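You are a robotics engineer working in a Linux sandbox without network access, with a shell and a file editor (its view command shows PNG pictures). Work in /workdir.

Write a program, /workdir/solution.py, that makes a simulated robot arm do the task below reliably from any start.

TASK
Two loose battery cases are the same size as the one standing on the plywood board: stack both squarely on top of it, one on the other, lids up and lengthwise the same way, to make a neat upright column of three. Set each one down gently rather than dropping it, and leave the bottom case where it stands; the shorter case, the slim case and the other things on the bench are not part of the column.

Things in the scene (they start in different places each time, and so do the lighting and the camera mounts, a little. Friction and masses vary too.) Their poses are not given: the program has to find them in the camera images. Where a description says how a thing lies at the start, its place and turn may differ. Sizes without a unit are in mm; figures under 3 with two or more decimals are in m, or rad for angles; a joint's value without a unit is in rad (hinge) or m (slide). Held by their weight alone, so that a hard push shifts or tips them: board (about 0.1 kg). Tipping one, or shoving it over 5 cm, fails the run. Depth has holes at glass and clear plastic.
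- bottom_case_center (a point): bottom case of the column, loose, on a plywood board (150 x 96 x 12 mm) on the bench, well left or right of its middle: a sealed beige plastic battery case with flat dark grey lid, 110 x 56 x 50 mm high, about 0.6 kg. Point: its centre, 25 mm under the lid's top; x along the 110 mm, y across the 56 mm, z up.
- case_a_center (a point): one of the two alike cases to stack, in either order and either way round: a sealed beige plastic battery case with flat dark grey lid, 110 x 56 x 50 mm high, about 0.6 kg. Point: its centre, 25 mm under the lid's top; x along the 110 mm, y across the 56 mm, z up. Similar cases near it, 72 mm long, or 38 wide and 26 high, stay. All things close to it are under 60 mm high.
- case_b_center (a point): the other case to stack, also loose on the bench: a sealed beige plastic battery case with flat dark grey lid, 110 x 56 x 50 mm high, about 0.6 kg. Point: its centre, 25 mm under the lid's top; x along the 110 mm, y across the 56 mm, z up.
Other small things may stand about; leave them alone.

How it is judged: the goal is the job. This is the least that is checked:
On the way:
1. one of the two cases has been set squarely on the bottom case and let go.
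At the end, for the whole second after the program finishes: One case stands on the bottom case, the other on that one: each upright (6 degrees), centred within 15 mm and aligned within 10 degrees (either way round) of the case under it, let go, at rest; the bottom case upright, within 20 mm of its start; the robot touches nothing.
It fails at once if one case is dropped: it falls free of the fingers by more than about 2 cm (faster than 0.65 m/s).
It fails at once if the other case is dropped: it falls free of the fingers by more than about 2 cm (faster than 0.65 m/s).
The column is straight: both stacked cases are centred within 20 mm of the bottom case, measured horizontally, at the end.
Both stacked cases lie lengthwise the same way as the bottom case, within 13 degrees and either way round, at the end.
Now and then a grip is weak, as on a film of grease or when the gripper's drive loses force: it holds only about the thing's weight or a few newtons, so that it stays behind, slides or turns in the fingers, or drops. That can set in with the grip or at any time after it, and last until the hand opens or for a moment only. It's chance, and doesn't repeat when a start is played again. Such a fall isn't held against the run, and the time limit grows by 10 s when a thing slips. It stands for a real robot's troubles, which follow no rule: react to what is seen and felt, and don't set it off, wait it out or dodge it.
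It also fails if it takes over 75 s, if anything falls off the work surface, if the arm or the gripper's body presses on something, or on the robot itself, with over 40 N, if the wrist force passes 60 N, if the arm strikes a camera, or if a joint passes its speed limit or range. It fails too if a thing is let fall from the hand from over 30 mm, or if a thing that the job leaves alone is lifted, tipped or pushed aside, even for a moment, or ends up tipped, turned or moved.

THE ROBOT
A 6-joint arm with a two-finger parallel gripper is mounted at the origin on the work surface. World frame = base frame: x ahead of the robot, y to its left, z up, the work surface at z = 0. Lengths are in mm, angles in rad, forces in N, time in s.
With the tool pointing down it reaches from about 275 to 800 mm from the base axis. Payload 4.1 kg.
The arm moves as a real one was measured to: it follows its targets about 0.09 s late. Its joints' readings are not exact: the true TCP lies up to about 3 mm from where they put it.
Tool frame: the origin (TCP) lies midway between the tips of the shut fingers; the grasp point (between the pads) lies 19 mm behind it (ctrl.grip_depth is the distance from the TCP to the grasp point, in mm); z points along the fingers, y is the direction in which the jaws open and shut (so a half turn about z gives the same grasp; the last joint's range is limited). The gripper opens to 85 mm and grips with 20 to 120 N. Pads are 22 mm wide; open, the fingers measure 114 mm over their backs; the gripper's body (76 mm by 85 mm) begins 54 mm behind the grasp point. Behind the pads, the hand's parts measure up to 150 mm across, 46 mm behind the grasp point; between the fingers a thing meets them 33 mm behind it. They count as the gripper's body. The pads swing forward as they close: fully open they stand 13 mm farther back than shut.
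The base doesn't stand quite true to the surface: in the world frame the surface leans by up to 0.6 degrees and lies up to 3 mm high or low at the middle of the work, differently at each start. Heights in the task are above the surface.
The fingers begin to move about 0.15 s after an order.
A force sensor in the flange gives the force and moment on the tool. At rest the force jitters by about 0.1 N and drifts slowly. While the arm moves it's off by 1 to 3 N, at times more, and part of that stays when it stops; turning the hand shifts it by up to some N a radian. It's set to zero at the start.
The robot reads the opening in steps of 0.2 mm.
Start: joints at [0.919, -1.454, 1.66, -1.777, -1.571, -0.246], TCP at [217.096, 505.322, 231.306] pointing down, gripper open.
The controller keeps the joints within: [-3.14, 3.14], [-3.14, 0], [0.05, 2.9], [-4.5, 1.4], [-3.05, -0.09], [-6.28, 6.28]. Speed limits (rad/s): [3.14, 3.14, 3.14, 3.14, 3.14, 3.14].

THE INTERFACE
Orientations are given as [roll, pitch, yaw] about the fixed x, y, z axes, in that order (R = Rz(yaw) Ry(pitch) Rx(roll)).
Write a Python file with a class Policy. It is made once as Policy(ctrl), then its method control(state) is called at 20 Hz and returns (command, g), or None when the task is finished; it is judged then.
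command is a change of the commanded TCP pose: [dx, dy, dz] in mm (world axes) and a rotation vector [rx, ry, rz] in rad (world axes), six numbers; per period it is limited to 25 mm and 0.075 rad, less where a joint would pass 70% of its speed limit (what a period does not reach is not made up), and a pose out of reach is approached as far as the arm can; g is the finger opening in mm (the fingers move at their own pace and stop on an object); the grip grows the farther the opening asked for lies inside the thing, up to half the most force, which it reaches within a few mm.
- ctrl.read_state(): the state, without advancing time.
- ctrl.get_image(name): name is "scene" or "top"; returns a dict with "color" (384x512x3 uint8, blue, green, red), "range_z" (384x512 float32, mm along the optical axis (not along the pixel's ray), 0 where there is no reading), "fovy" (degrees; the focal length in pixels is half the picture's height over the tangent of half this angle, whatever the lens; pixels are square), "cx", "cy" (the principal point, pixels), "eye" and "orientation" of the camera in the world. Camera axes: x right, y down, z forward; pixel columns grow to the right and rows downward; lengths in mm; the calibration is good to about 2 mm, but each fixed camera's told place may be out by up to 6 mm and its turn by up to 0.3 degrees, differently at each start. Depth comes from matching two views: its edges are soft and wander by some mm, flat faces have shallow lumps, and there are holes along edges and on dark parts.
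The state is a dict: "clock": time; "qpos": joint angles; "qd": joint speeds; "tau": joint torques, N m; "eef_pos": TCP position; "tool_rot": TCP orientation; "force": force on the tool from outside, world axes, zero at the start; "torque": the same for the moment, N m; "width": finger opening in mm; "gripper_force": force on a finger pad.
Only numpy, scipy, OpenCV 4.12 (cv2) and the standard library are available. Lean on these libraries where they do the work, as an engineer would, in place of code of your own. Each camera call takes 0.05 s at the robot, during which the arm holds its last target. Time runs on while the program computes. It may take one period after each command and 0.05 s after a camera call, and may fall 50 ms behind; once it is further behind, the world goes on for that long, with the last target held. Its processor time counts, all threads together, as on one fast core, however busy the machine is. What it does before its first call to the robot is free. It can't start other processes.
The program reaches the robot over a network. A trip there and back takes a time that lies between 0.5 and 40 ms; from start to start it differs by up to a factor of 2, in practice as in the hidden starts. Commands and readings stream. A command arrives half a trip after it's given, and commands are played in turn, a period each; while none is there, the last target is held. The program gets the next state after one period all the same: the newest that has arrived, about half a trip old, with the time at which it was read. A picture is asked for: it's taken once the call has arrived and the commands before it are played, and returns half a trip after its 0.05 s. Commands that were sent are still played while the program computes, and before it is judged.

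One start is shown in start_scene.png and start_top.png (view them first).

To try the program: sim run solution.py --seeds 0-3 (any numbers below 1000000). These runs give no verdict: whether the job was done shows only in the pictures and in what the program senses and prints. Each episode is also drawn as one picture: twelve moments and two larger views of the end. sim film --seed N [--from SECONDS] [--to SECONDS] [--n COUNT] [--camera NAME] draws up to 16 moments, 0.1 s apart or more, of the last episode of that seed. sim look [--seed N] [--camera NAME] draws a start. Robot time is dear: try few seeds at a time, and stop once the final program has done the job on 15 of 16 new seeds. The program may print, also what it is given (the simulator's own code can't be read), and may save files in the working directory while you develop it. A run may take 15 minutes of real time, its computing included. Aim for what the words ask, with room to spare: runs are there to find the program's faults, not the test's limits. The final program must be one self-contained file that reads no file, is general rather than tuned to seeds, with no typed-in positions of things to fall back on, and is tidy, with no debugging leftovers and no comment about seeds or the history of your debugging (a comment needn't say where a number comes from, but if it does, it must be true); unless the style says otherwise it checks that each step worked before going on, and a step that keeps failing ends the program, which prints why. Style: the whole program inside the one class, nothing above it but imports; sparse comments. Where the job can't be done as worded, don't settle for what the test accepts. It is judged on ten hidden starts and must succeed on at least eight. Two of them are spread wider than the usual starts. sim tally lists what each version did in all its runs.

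View /workdir/start_scene.png

View /workdir/start_top.png

```bash
cd /workdir; ls -la; sim --help; sim run --help; nproc; python3 -c "import numpy, scipy, cv2; print(numpy.__version__, scipy.__version__)"
```

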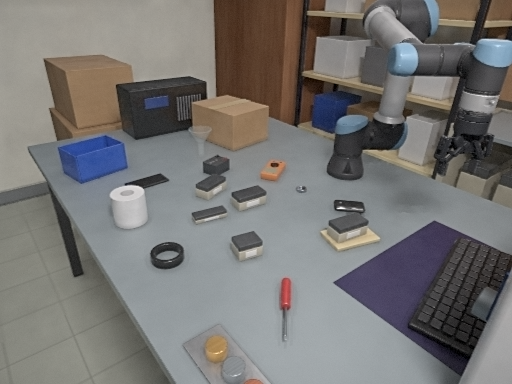

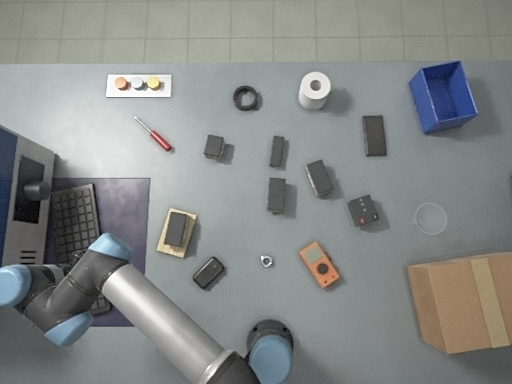

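```text
total 528
drwxr-xr-x  3 agent agent   4096 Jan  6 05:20 .
drwxr-xr-x 23 root  root    4096 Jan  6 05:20 ..
drwxr-xr-x  2 agent agent   4096 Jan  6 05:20 pics
-rw-r--r--  1 agent agent 268097 Jan  1  1970 start_scene.png
-rw-r--r--  1 agent agent 257767 Jan  1  1970 start_top.png
usage: sim [-h] {run,look,film,tally} ...

positional arguments:
  {run,look,film,tally}

options:
  -h, --help            show this help message and exit
usage: sim run [-h] [--seeds SEEDS] [--film] program

positional arguments:
  program

options:
  -h, --help     show this help message and exit
  --seeds SEEDS
  --film
4
2.3.5 1.16.1
```

```bash
cd /workdir; mkdir -p data; cat > cap.py <<'E'
import numpy as np, pickle, time, os
class Policy:
    def __init__(self, ctrl):
        self.c=ctrl
        d={'state':ctrl.read_state(),'gd':ctrl.grip_depth}
        for n in ('top','scene'):
            d[n]=[ctrl.get_image(n) for _ in range(4)]
        print(d['state'], [a for a in dir(ctrl) if not a.startswith('_')])
        for n in ('top','scene'):
            print({k:v for k,v in d[n][0].items() if k not in('color','range_z')})
        k=len(os.listdir('/workdir/data'))
        pickle.dump(d,open('/workdir/data/c%d.pkl'%k,'wb'))
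    def control(self,s): return None
E
time sim run cap.py --seeds 0-5; ls data pics; sim look --help; sim film --help
```

```text
seed 0: ran (1.92 s)
  peaks (forces smoothed over 0.04 s; joint_speed as a share of its limit): {'wrist_N': 0.02, 'joint_speed': 0.0}
  printed:
    {'clock': 0.0, 'qpos': array([ 0.918888, -1.453512,  1.660032, -1.777296, -1.5708  , -0.246132]), 'qd': array([ 0.00074325, -0.00054761, -0.0018271 , -0.00052096, -0.00201394,
            0.00015414]), 'tau': array([-3.26964810e-02, -2.80908114e+01, -2.26379214e+01, -2.51051458e+00,
           -9.94225176e-03,  2.10509144e-03]), 'eef_pos': array([217.09442104, 505.30911874, 231.29665076]), 'tool_rot': array([-3.14159126e+00,  2.06091810e-05,  1.16502000e+00]), 'force': array([0., 0., 0.]), 'torque': array([-7.81701398e-05, -1.09987884e-03,  6.65328149e-04]), 'gripper_force': 0.0, 'width': 85.34} ['MotionError', 'get_image', 'grip_depth', 'read_state']
    {'fovy': 55.686725869720284, 'cx': 258.9270689206169, 'cy': 190.25571397430136, 'eye': array([2.52844282e+02, 1.11702649e+00, 1.22658338e+03]), 'orientation': array([-2.92240864,  0.00781266, -1.59487344])}
    {'fovy': 55.5693360762217, 'cx': 255.1904290113513, 'cy': 194.37278913023513, 'eye': array([1148.5997912 ,  848.45461058,  644.95615654]), 'orientation': array([-2.0771763 , -0.012347  ,  2.48075175])}
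seed 1: ran (1.85 s)
  peaks (forces smoothed over 0.04 s; joint_speed as a share of its limit): {'wrist_N': 0.02, 'joint_speed': 0.0}
  printed:
    {'clock': 0.0, 'qpos': array([ 0.9189  , -1.453488,  1.660008, -1.777308, -1.5708  , -0.246096]), 'qd': array([-2.74574696e-04,  3.02101348e-04, -1.43208699e-03,  2.92095282e-05,
            2.16470880e-03,  1.24027370e-03]), 'tau': array([-2.65156521e-01, -2.77162105e+01, -2.26936782e+01, -2.52560362e+00,
           -8.59167461e-03,  4.80622152e-03]), 'eef_pos': array([217.09649354, 505.32238449, 231.29665703]), 'tool_rot': array([3.14159112e+00, 8.97078027e-06, 1.16499600e+00]), 'force': array([0., 0., 0.]), 'torque': array([0.01274822, 0.00849832, 0.00480367]), 'gripper_force': 0.0, 'width': 85.34} ['MotionError', 'get_image', 'grip_depth', 'read_state']
    {'fovy': 55.686725869720284, 'cx': 258.9270689206169, 'cy': 190.25571397430136, 'eye': array([ 245.44807187,   19.19985991, 1247.03781626]), 'orientation': array([-2.92306011,  0.00890135, -1.60937175])}
    {'fovy': 55.5693360762217, 'cx': 255.1904290113513, 'cy': 194.37278913023513, 'eye': array([1156.21152934,  830.94382929,  593.41161553]), 'orientation': array([-2.05300335, -0.01297139,  2.46168473])}
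seed 2: ran (1.98 s)
  peaks (forces smoothed over 0.04 s; joint_speed as a share of its limit): {'wrist_N': 0.02, 'joint_speed': 0.0}
  printed:
    {'clock': 0.0, 'qpos': array([ 0.918924, -1.453488,  1.66002 , -1.777296, -1.570812, -0.246072]), 'qd': array([-0.00054548, -0.00068874,  0.00094722,  0.00087834,  0.0009069 ,
           -0.00139131]), 'tau': array([ 2.66281114e-02, -2.81894831e+01, -2.26250145e+01, -2.50685423e+00,
           -8.23104489e-03, -3.73527081e-03]), 'eef_pos': array([217.08240781, 505.31962128, 231.28965316]), 'tool_rot': array([3.14158533e+00, 3.51709395e-05, 1.16499600e+00]), 'force': array([0., 0., 0.]), 'torque': array([-0.0001957 ,  0.00185204,  0.00139661]), 'gripper_force': 0.0, 'width': 85.34} ['MotionError', 'get_image', 'grip_depth', 'read_state']
    {'fovy': 55.686725869720284, 'cx': 258.9270689206169, 'cy': 190.25571397430136, 'eye': array([ 244.35716673,   26.80088535, 1249.35018869]), 'orientation': array([-2.91649103,  0.00448912, -1.66646533])}
    {'fovy': 55.5693360762217, 'cx': 255.1904290113513, 'cy': 194.37278913023513, 'eye': array([1166.68894959,  853.8406634 ,  629.91661633]), 'orientation': array([-2.06762791,  0.0200289 ,  2.47302693])}
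seed 3: ran (1.95 s)
  peaks (forces smoothed over 0.04 s; joint_speed as a share of its limit): {'wrist_N': 0.02, 'joint_speed': 0.0}
  printed:
    {'clock': 0.0, 'qpos': array([ 0.918912, -1.453488,  1.659996, -1.777296, -1.570776, -0.246096]), 'qd': array([-5.28367133e-04,  1.00544754e-03,  4.48401296e-04,  5.10361723e-04,
           -4.11916313e-05, -9.62273297e-04]), 'tau': array([ 3.00473123e-01, -2.82634683e+01, -2.26161357e+01, -2.49843082e+00,
            8.87818364e-03, -7.74532624e-04]), 'eef_pos': array([217.08579874, 505.3297372 , 231.30126113]), 'tool_rot': array([-3.14157091e+00,  3.12391349e-06,  1.16500800e+00]), 'force': array([0., 0., 0.]), 'torque': array([-0.01003597,  0.00157191,  0.00765067]), 'gripper_force': 0.0, 'width': 85.34} ['MotionError', 'get_image', 'grip_depth', 'read_state']
    {'fovy': 55.686725869720284, 'cx': 258.9270689206169, 'cy': 190.25571397430136, 'eye': array([ 247.19131046,   15.07913268, 1246.37003705]), 'orientation': array([-2.93808862,  0.00799638, -1.54772905])}
    {'fovy': 55.5693360762217, 'cx': 255.1904290113513, 'cy': 194.37278913023513, 'eye': array([1160.7866157 ,  840.94114532,  631.37957288]), 'orientation': array([-2.07339523,  0.01326703,  2.47272204])}
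seed 4: ran (1.97 s)
  peaks (forces smoothed over 0.04 s; joint_speed as a share of its limit): {'wrist_N': 0.02, 'joint_speed': 0.0}
  printed:
    {'clock': 0.0, 'qpos': array([ 0.918912, -1.453488,  1.660008, -1.777284, -1.570788, -0.246096]), 'qd': array([-4.82372960e-04,  2.44573911e-04, -6.74005400e-04, -6.48800507e-04,
           -8.79809074e-04,  7.17942838e-05]), 'tau': array([-1.84640501e-01, -2.77441264e+01, -2.26952663e+01, -2.52392185e+00,
           -1.41363085e-02, -2.83945732e-03]), 'eef_pos': array([217.08384075, 505.32176389, 231.29425717]), 'tool_rot': array([-3.14157670e+00,  2.93242485e-05,  1.16500800e+00]), 'force': array([0., 0., 0.]), 'torque': array([ 0.0017803 , -0.00332976,  0.01558163]), 'gripper_force': 0.0, 'width': 85.34} ['MotionError', 'get_image', 'grip_depth', 'read_state']
    {'fovy': 55.686725869720284, 'cx': 258.9270689206169, 'cy': 190.25571397430136, 'eye': array([ 243.53395526,    7.62091702, 1252.93122346]), 'orientation': array([-2.91964778, -0.00523789, -1.48895111])}
    {'fovy': 55.5693360762217, 'cx': 255.1904290113513, 'cy': 194.37278913023513, 'eye': array([1168.25425675,  868.931755  ,  622.02558659]), 'orientation': array([-2.04489529,  0.00348414,  2.45627106])}
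seed 5: ran (1.89 s)
  peaks (forces smoothed over 0.04 s; joint_speed as a share of its limit): {'wrist_N': 0.02, 'joint_speed': 0.0}
  printed:
    {'clock': 0.0, 'qpos': array([ 0.918912, -1.453512,  1.660008, -1.77732 , -1.570788, -0.24612 ]), 'qd': array([ 4.81116906e-04,  1.68751141e-03, -6.80406069e-04, -1.49337534e-03,
            9.44026151e-04, -5.21703271e-05]), 'tau': array([-4.23723722e-02, -2.82080090e+01, -2.26311282e+01, -2.50233295e+00,
           -1.83703249e-02,  2.40121999e-03]), 'eef_pos': array([217.08881748, 505.32828492, 231.31065892]), 'tool_rot': array([-3.14159132e+00, -2.88680376e-05,  1.16503200e+00]), 'force': array([0., 0., 0.]), 'torque': array([-0.01499562, -0.00527413, -0.00127934]), 'gripper_force': 0.0, 'width': 85.34} ['MotionError', 'get_image', 'grip_depth', 'read_state']
    {'fovy': 55.686725869720284, 'cx': 258.9270689206169, 'cy': 190.25571397430136, 'eye': array([ 245.30818425,   19.74213493, 1235.30351134]), 'orientation': array([-2.92606609,  0.01153023, -1.6710501 ])}
    {'fovy': 55.5693360762217, 'cx': 255.1904290113513, 'cy': 194.37278913023513, 'eye': array([1154.93196818,  834.44326677,  629.68824081]), 'orientation': array([-2.06218666, -0.02712689,  2.50092366])}
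6 run
data:
c0.pkl
c1.pkl
c2.pkl
c3.pkl
c4.pkl
c5.pkl

pics:
usage: sim look [-h] [--seed SEED] [--camera CAMERA]

options:
  -h, --help       show this help message and exit
  --seed SEED
  --camera CAMERA
usage: sim film [-h] [--seed SEED] [--from START] [--to STOP] [--n N]
                [--camera CAMERA]

options:
  -h, --help       show this help message and exit
  --seed SEED
  --from START
  --to STOP
  --n N
  --camera CAMERA

real	0m12.100s
user	0m0.032s
sys	0m0.005s
```

```bash
cd /workdir; cat > v.py <<'E'
import numpy as np, pickle, cv2
from scipy.spatial.transform import Rotation as Ro
def cloud(im,z=None):
    z=im['range_z'] if z is None else z
    f=192/np.tan(np.radians(im['fovy'])/2)
    u,v=np.meshgrid(np.arange(512),np.arange(384))
    P=np.stack([(u-im['cx'])/f*z,(v-im['cy'])/f*z,z],-1)
    return P@Ro.from_euler('xyz',im['orientation']).as_matrix().T+im['eye']
if __name__=='__main__':
  ims=[]
  for k in range(6):
    d=pickle.load(open(f'data/c{k}.pkl','rb'))
    ims.append(np.hstack([d['top'][0]['color'],d['scene'][0]['color']]))
  cv2.imwrite('a.png',np.vstack([np.hstack(ims[i:i+2]) for i in (0,2,4)]))
  d=pickle.load(open(f'data/c0.pkl','rb'))
  rows=[]
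  for n,sl in (('top',np.s_[110:300,130:400]),('scene',np.s_[130:320,130:400])):
    im=d[n][0];P=cloud(im)
    h=cv2.applyColorMap(np.clip((P[...,2]+10)*3,0,255).astype(np.uint8),cv2.COLORMAP_TURBO);h[im['range_z']==0]=0
    rows.append(np.hstack([cv2.resize(x[sl],None,fx=3.5,fy=3.5,interpolation=cv2.INTER_NEAREST) for x in (im['color'],h)]))
    Z=np.array([i['range_z'] for i in d[n]]);ok=(Z>0).all(0)
    print(n,np.median(Z.std(0)[ok]), np.array([i['color'] for i in d[n]]).std(0).mean())
  cv2.imwrite('b.png',np.vstack(rows))
E
python3 v.py
```

View /workdir/a.png

View /workdir/b.png

```text
top 2.191052 1.5100964609741925
scene 2.8848114 1.1319062075226496
```

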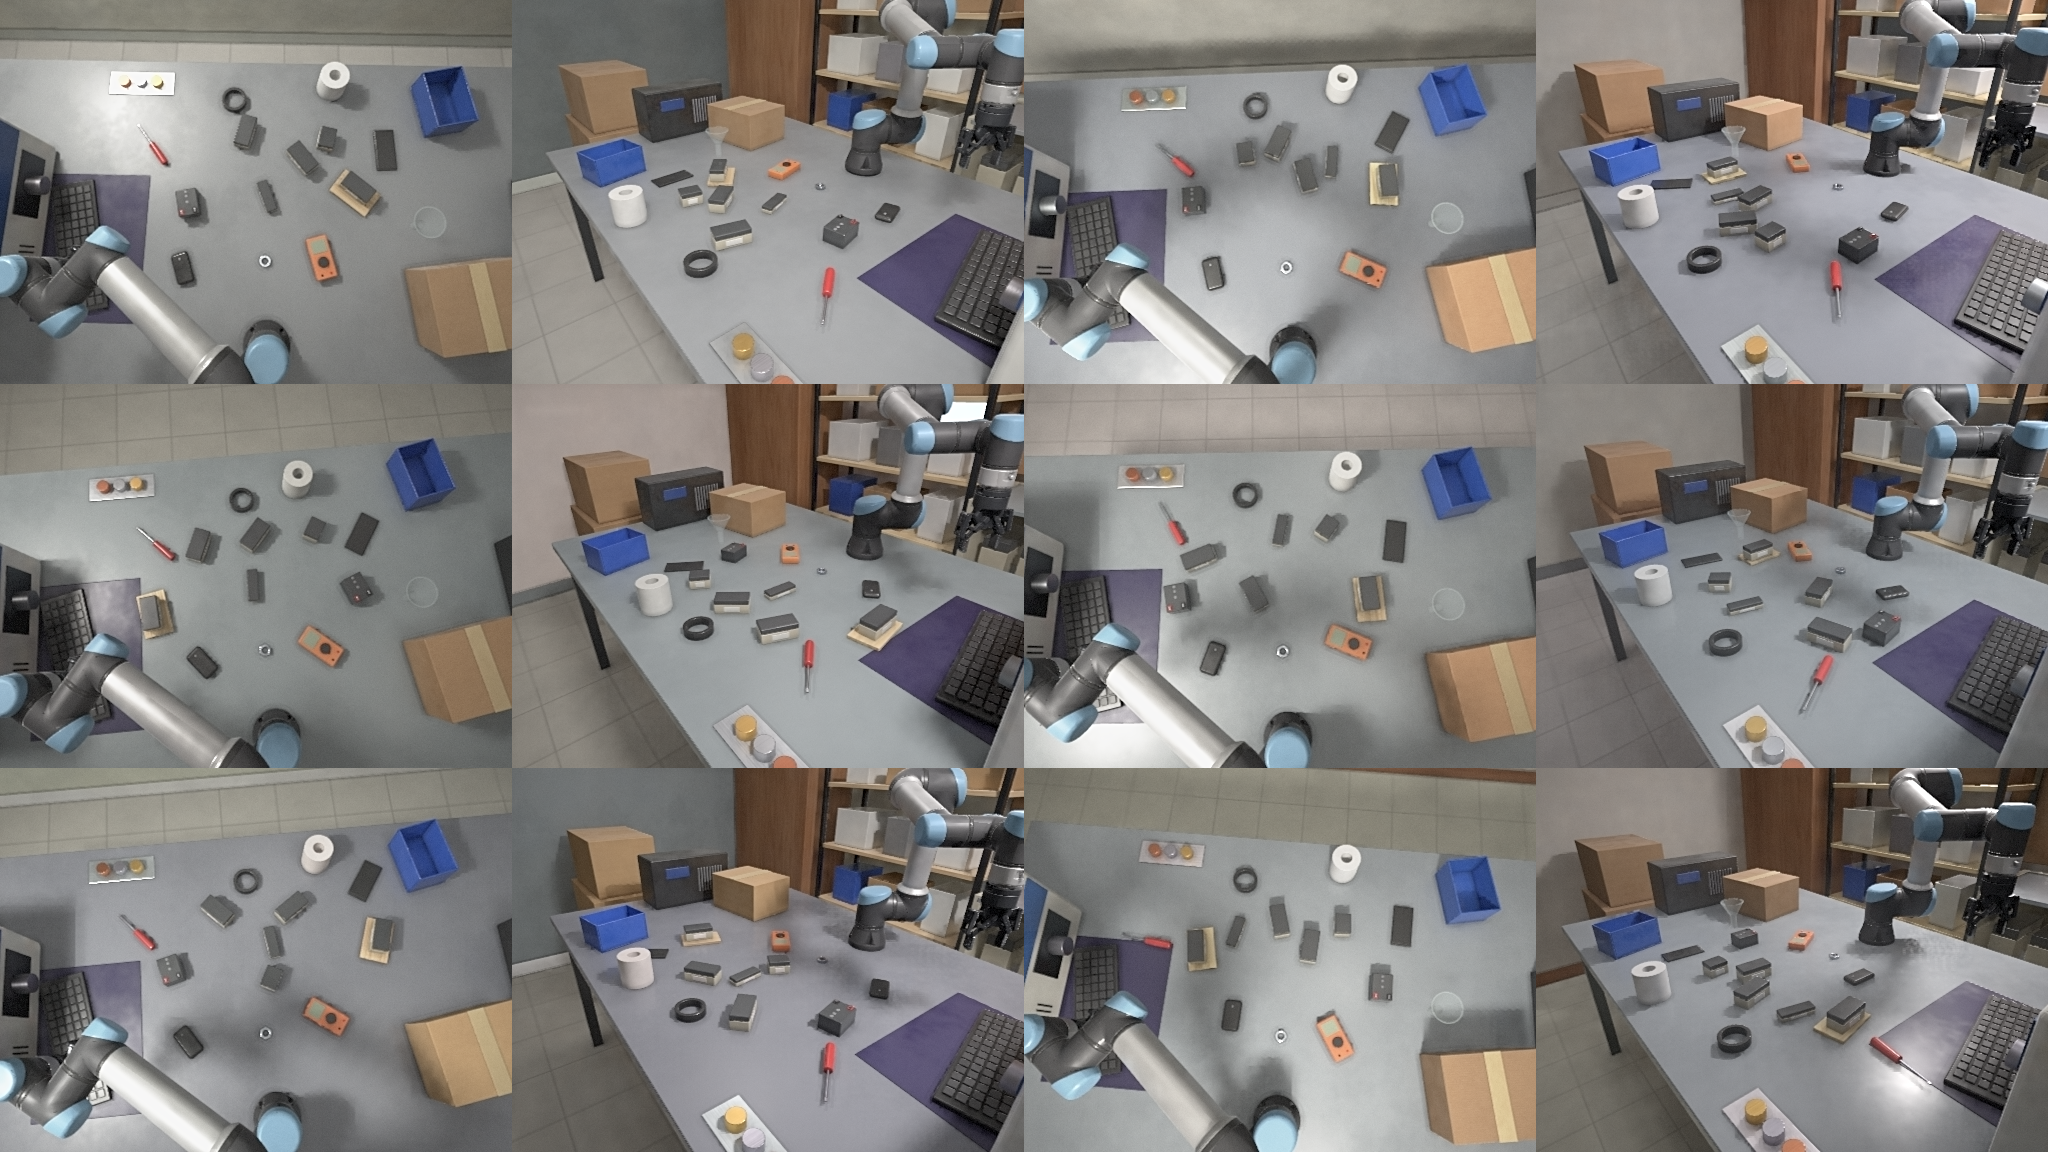

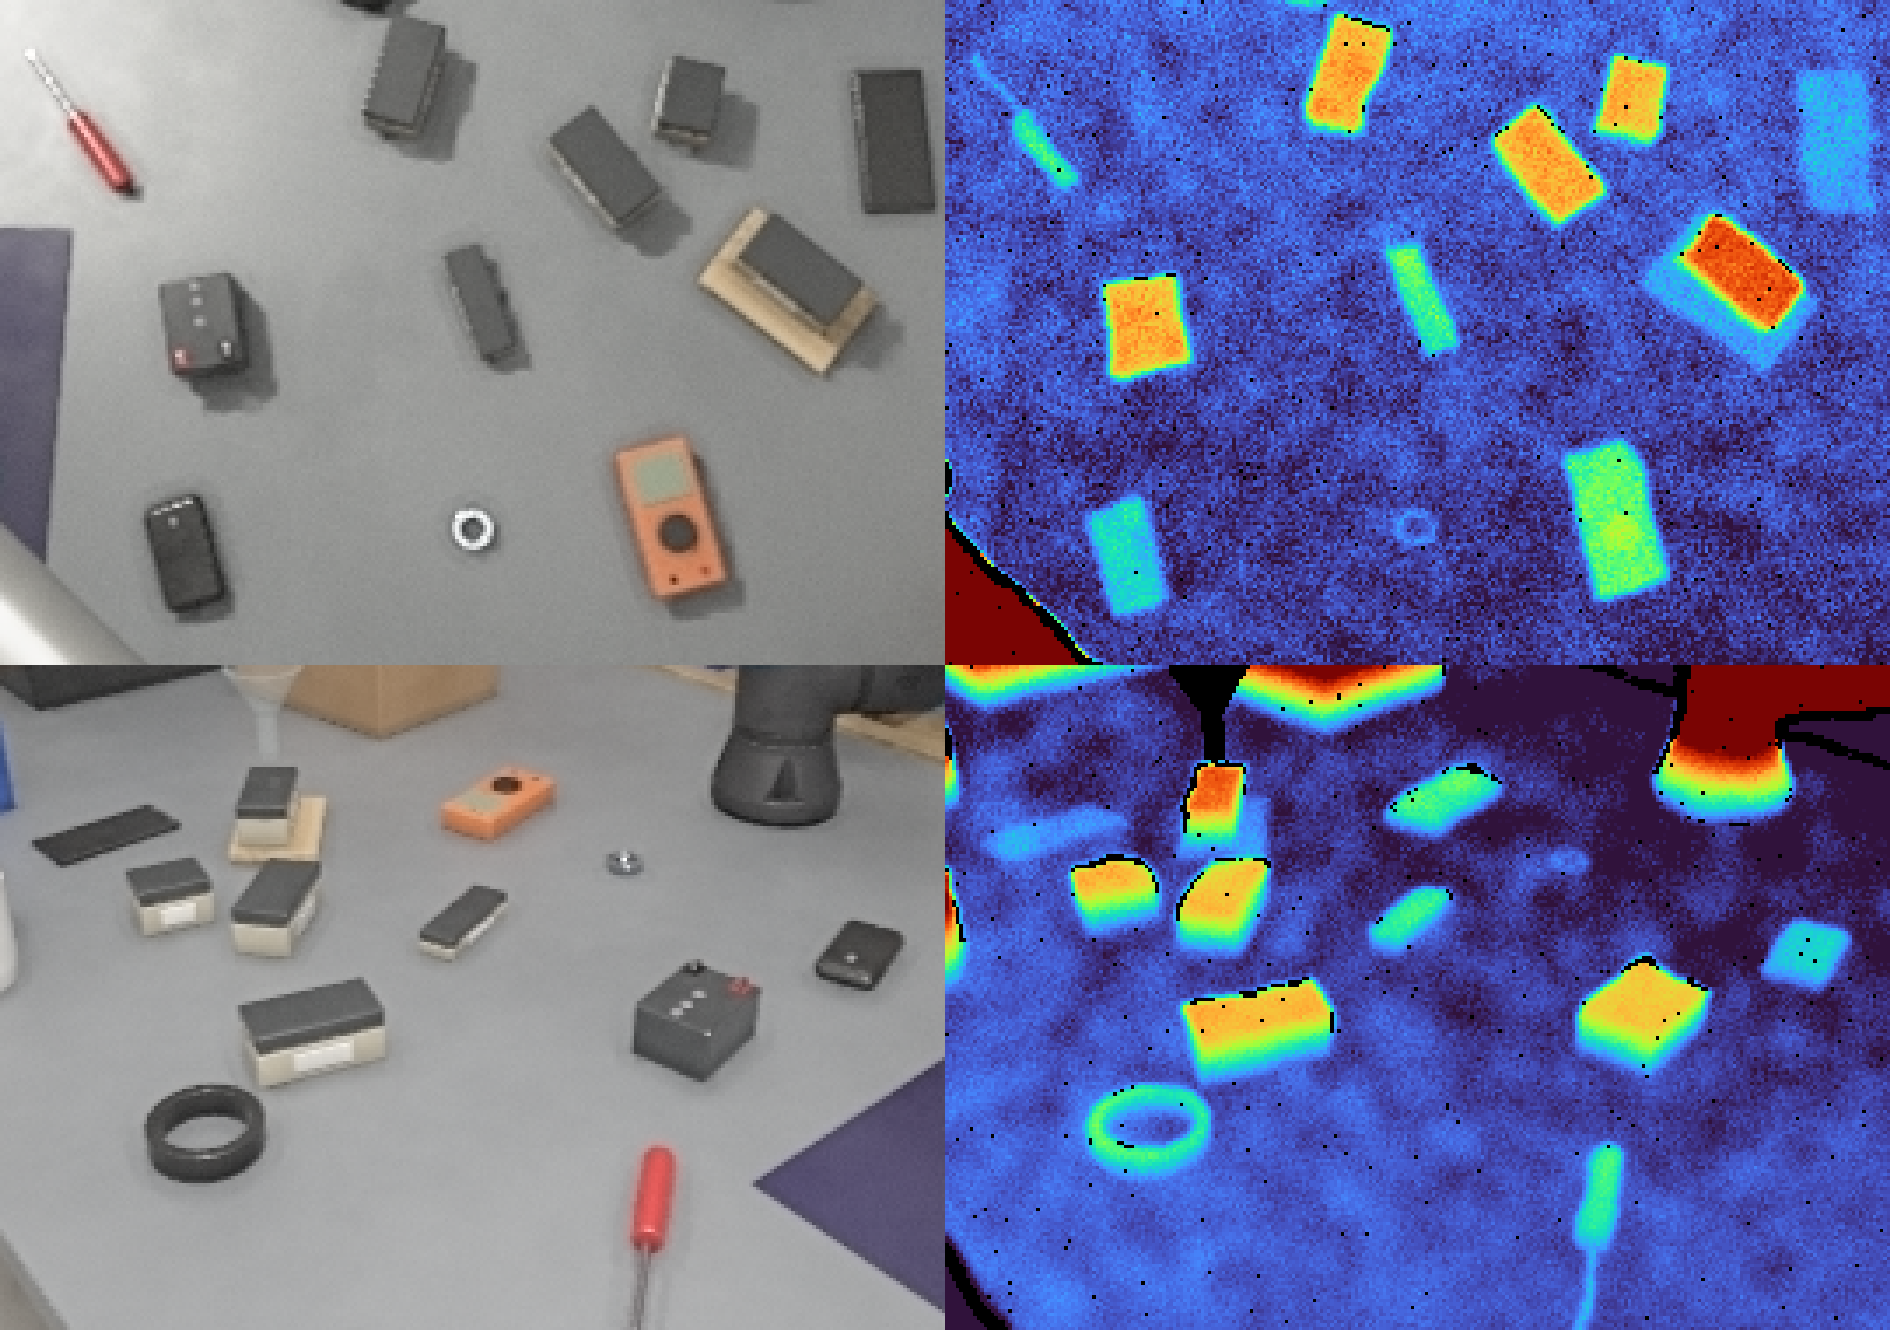

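```bash
cd /workdir; cat > v2.py <<'E'
from v import *
from scipy import ndimage as nd
rows=[]
for k in range(6):
    d=pickle.load(open(f'data/c{k}.pkl','rb'))
    im=d['top'][0];Z=np.array([i['range_z'] for i in d['top']]);n=(Z>0).sum(0);z=Z.sum(0)/np.maximum(n,1)
    P=cloud(im,z);ok=(n>0)&(P[...,0]>150)&(P[...,0]<850)&(abs(P[...,1])<500)
    m=ok&(abs(P[...,2])<20)
    for t in(8,5,4):
        c=np.linalg.lstsq(np.c_[P[m][:,:2],np.ones(m.sum())],P[m][:,2],rcond=None)[0];H=P[...,2]-P[...,:2]@c[:2]-c[2];m=ok&(abs(H)<t)
    print(k,'plane',c,c@[550,0,1],H[m].std())
    L,N=nd.label(ok&(H>38)&(H<90));row=[]
    for i in range(1,N+1):
        mm=L==i
        if mm.sum()<150: continue
        h=np.median(H[mm]);mm&=H>h-10
        (x,y),(a,b),an=cv2.minAreaRect(P[mm][:,:2].astype(np.float32))
        print('   %.0f %.0f  %.0fx%.0f h %.1f'%(x,y,max(a,b),min(a,b),h))
        if max(a,b)>100 and 45<min(a,b)<70 and h<70:
          for nme in('top','scene'):
            I=d[nme][0];p=Ro.from_euler('xyz',I['orientation']).as_matrix().T@(np.array([x,y,h-15])-I['eye']);f=192/np.tan(np.radians(I['fovy'])/2)
            u,v=p[:2]/p[2]*f+[I['cx'],I['cy']]
            col=np.mean([j['color'] for j in d[nme]],0).astype(np.uint8)
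            row.append(cv2.resize(cv2.getRectSubPix(col,(60,50),(round(u)+.5,round(v)+.5)),None,fx=5.5,fy=5.5,interpolation=cv2.INTER_CUBIC))
    if len(row)==6: rows.append(np.hstack(row))
cv2.imwrite('a.png',np.vstack(rows))
E
python3 v2.py
```

View /workdir/a.png

```text
0 plane [ 8.93040907e-03  1.01344876e-04 -7.25923322e+00] -2.347508224623285 1.6626977197627757
   709 85  111x55 h 49.4
   689 -201  71x52 h 47.8
   618 -113  106x58 h 50.0
   513 -301  109x56 h 61.5
   450 273  85x69 h 50.4
   203 -466  102x27 h 63.0
1 plane [-0.00992364  0.00507152  4.54104606] -0.9169568662789285 1.6736156458109201
   692 34  113x59 h 49.4
   658 150  70x47 h 49.5
   566 -59  110x55 h 49.4
   533 -334  106x56 h 60.7
   493 328  89x70 h 49.5
   201 -451  98x26 h 64.5
2 plane [4.43105063e-03 7.44729281e-03 5.47211079e+00] 7.909188632202339 1.645877347961952
   818 -151  91x35 h 64.6
   666 -199  75x51 h 49.8
   665 8  111x59 h 49.3
   645 209  107x56 h 49.3
   444 -316  85x69 h 49.6
   420 375  107x57 h 60.2
   208 -460  107x39 h 63.9
3 plane [-1.09634841e-03  7.42010053e-03  1.12963691e+01] 10.69337744295409 1.6089398707015776
   837 -218  82x25 h 64.5
   676 -150  76x50 h 48.7
   583 290  107x58 h 48.3
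   442 -270  107x56 h 59.9
   454 102  107x55 h 48.7
   447 357  91x69 h 49.6
   205 -458  106x31 h 63.9
4 plane [-4.21772987e-04  9.77282362e-03 -6.02780163e+00] -6.259776774770443 1.685898875719185
   830 -232  93x33 h 66.6
   682 -122  111x55 h 49.7
   694 138  105x56 h 49.5
   546 -413  109x59 h 60.6
   501 311  89x67 h 49.6
   440 -26  71x51 h 50.8
   201 -461  99x27 h 65.2
5 plane [-0.00760465 -0.00184801 -0.51406856] -4.696627521742291 1.6664052669314373
   656 49  105x53 h 48.8
   659 -176  72x57 h 50.0
   533 327  110x56 h 61.1
   571 -65  105x53 h 49.4
   447 -312  91x68 h 50.0
   200 -462  96x28 h 64.8
```

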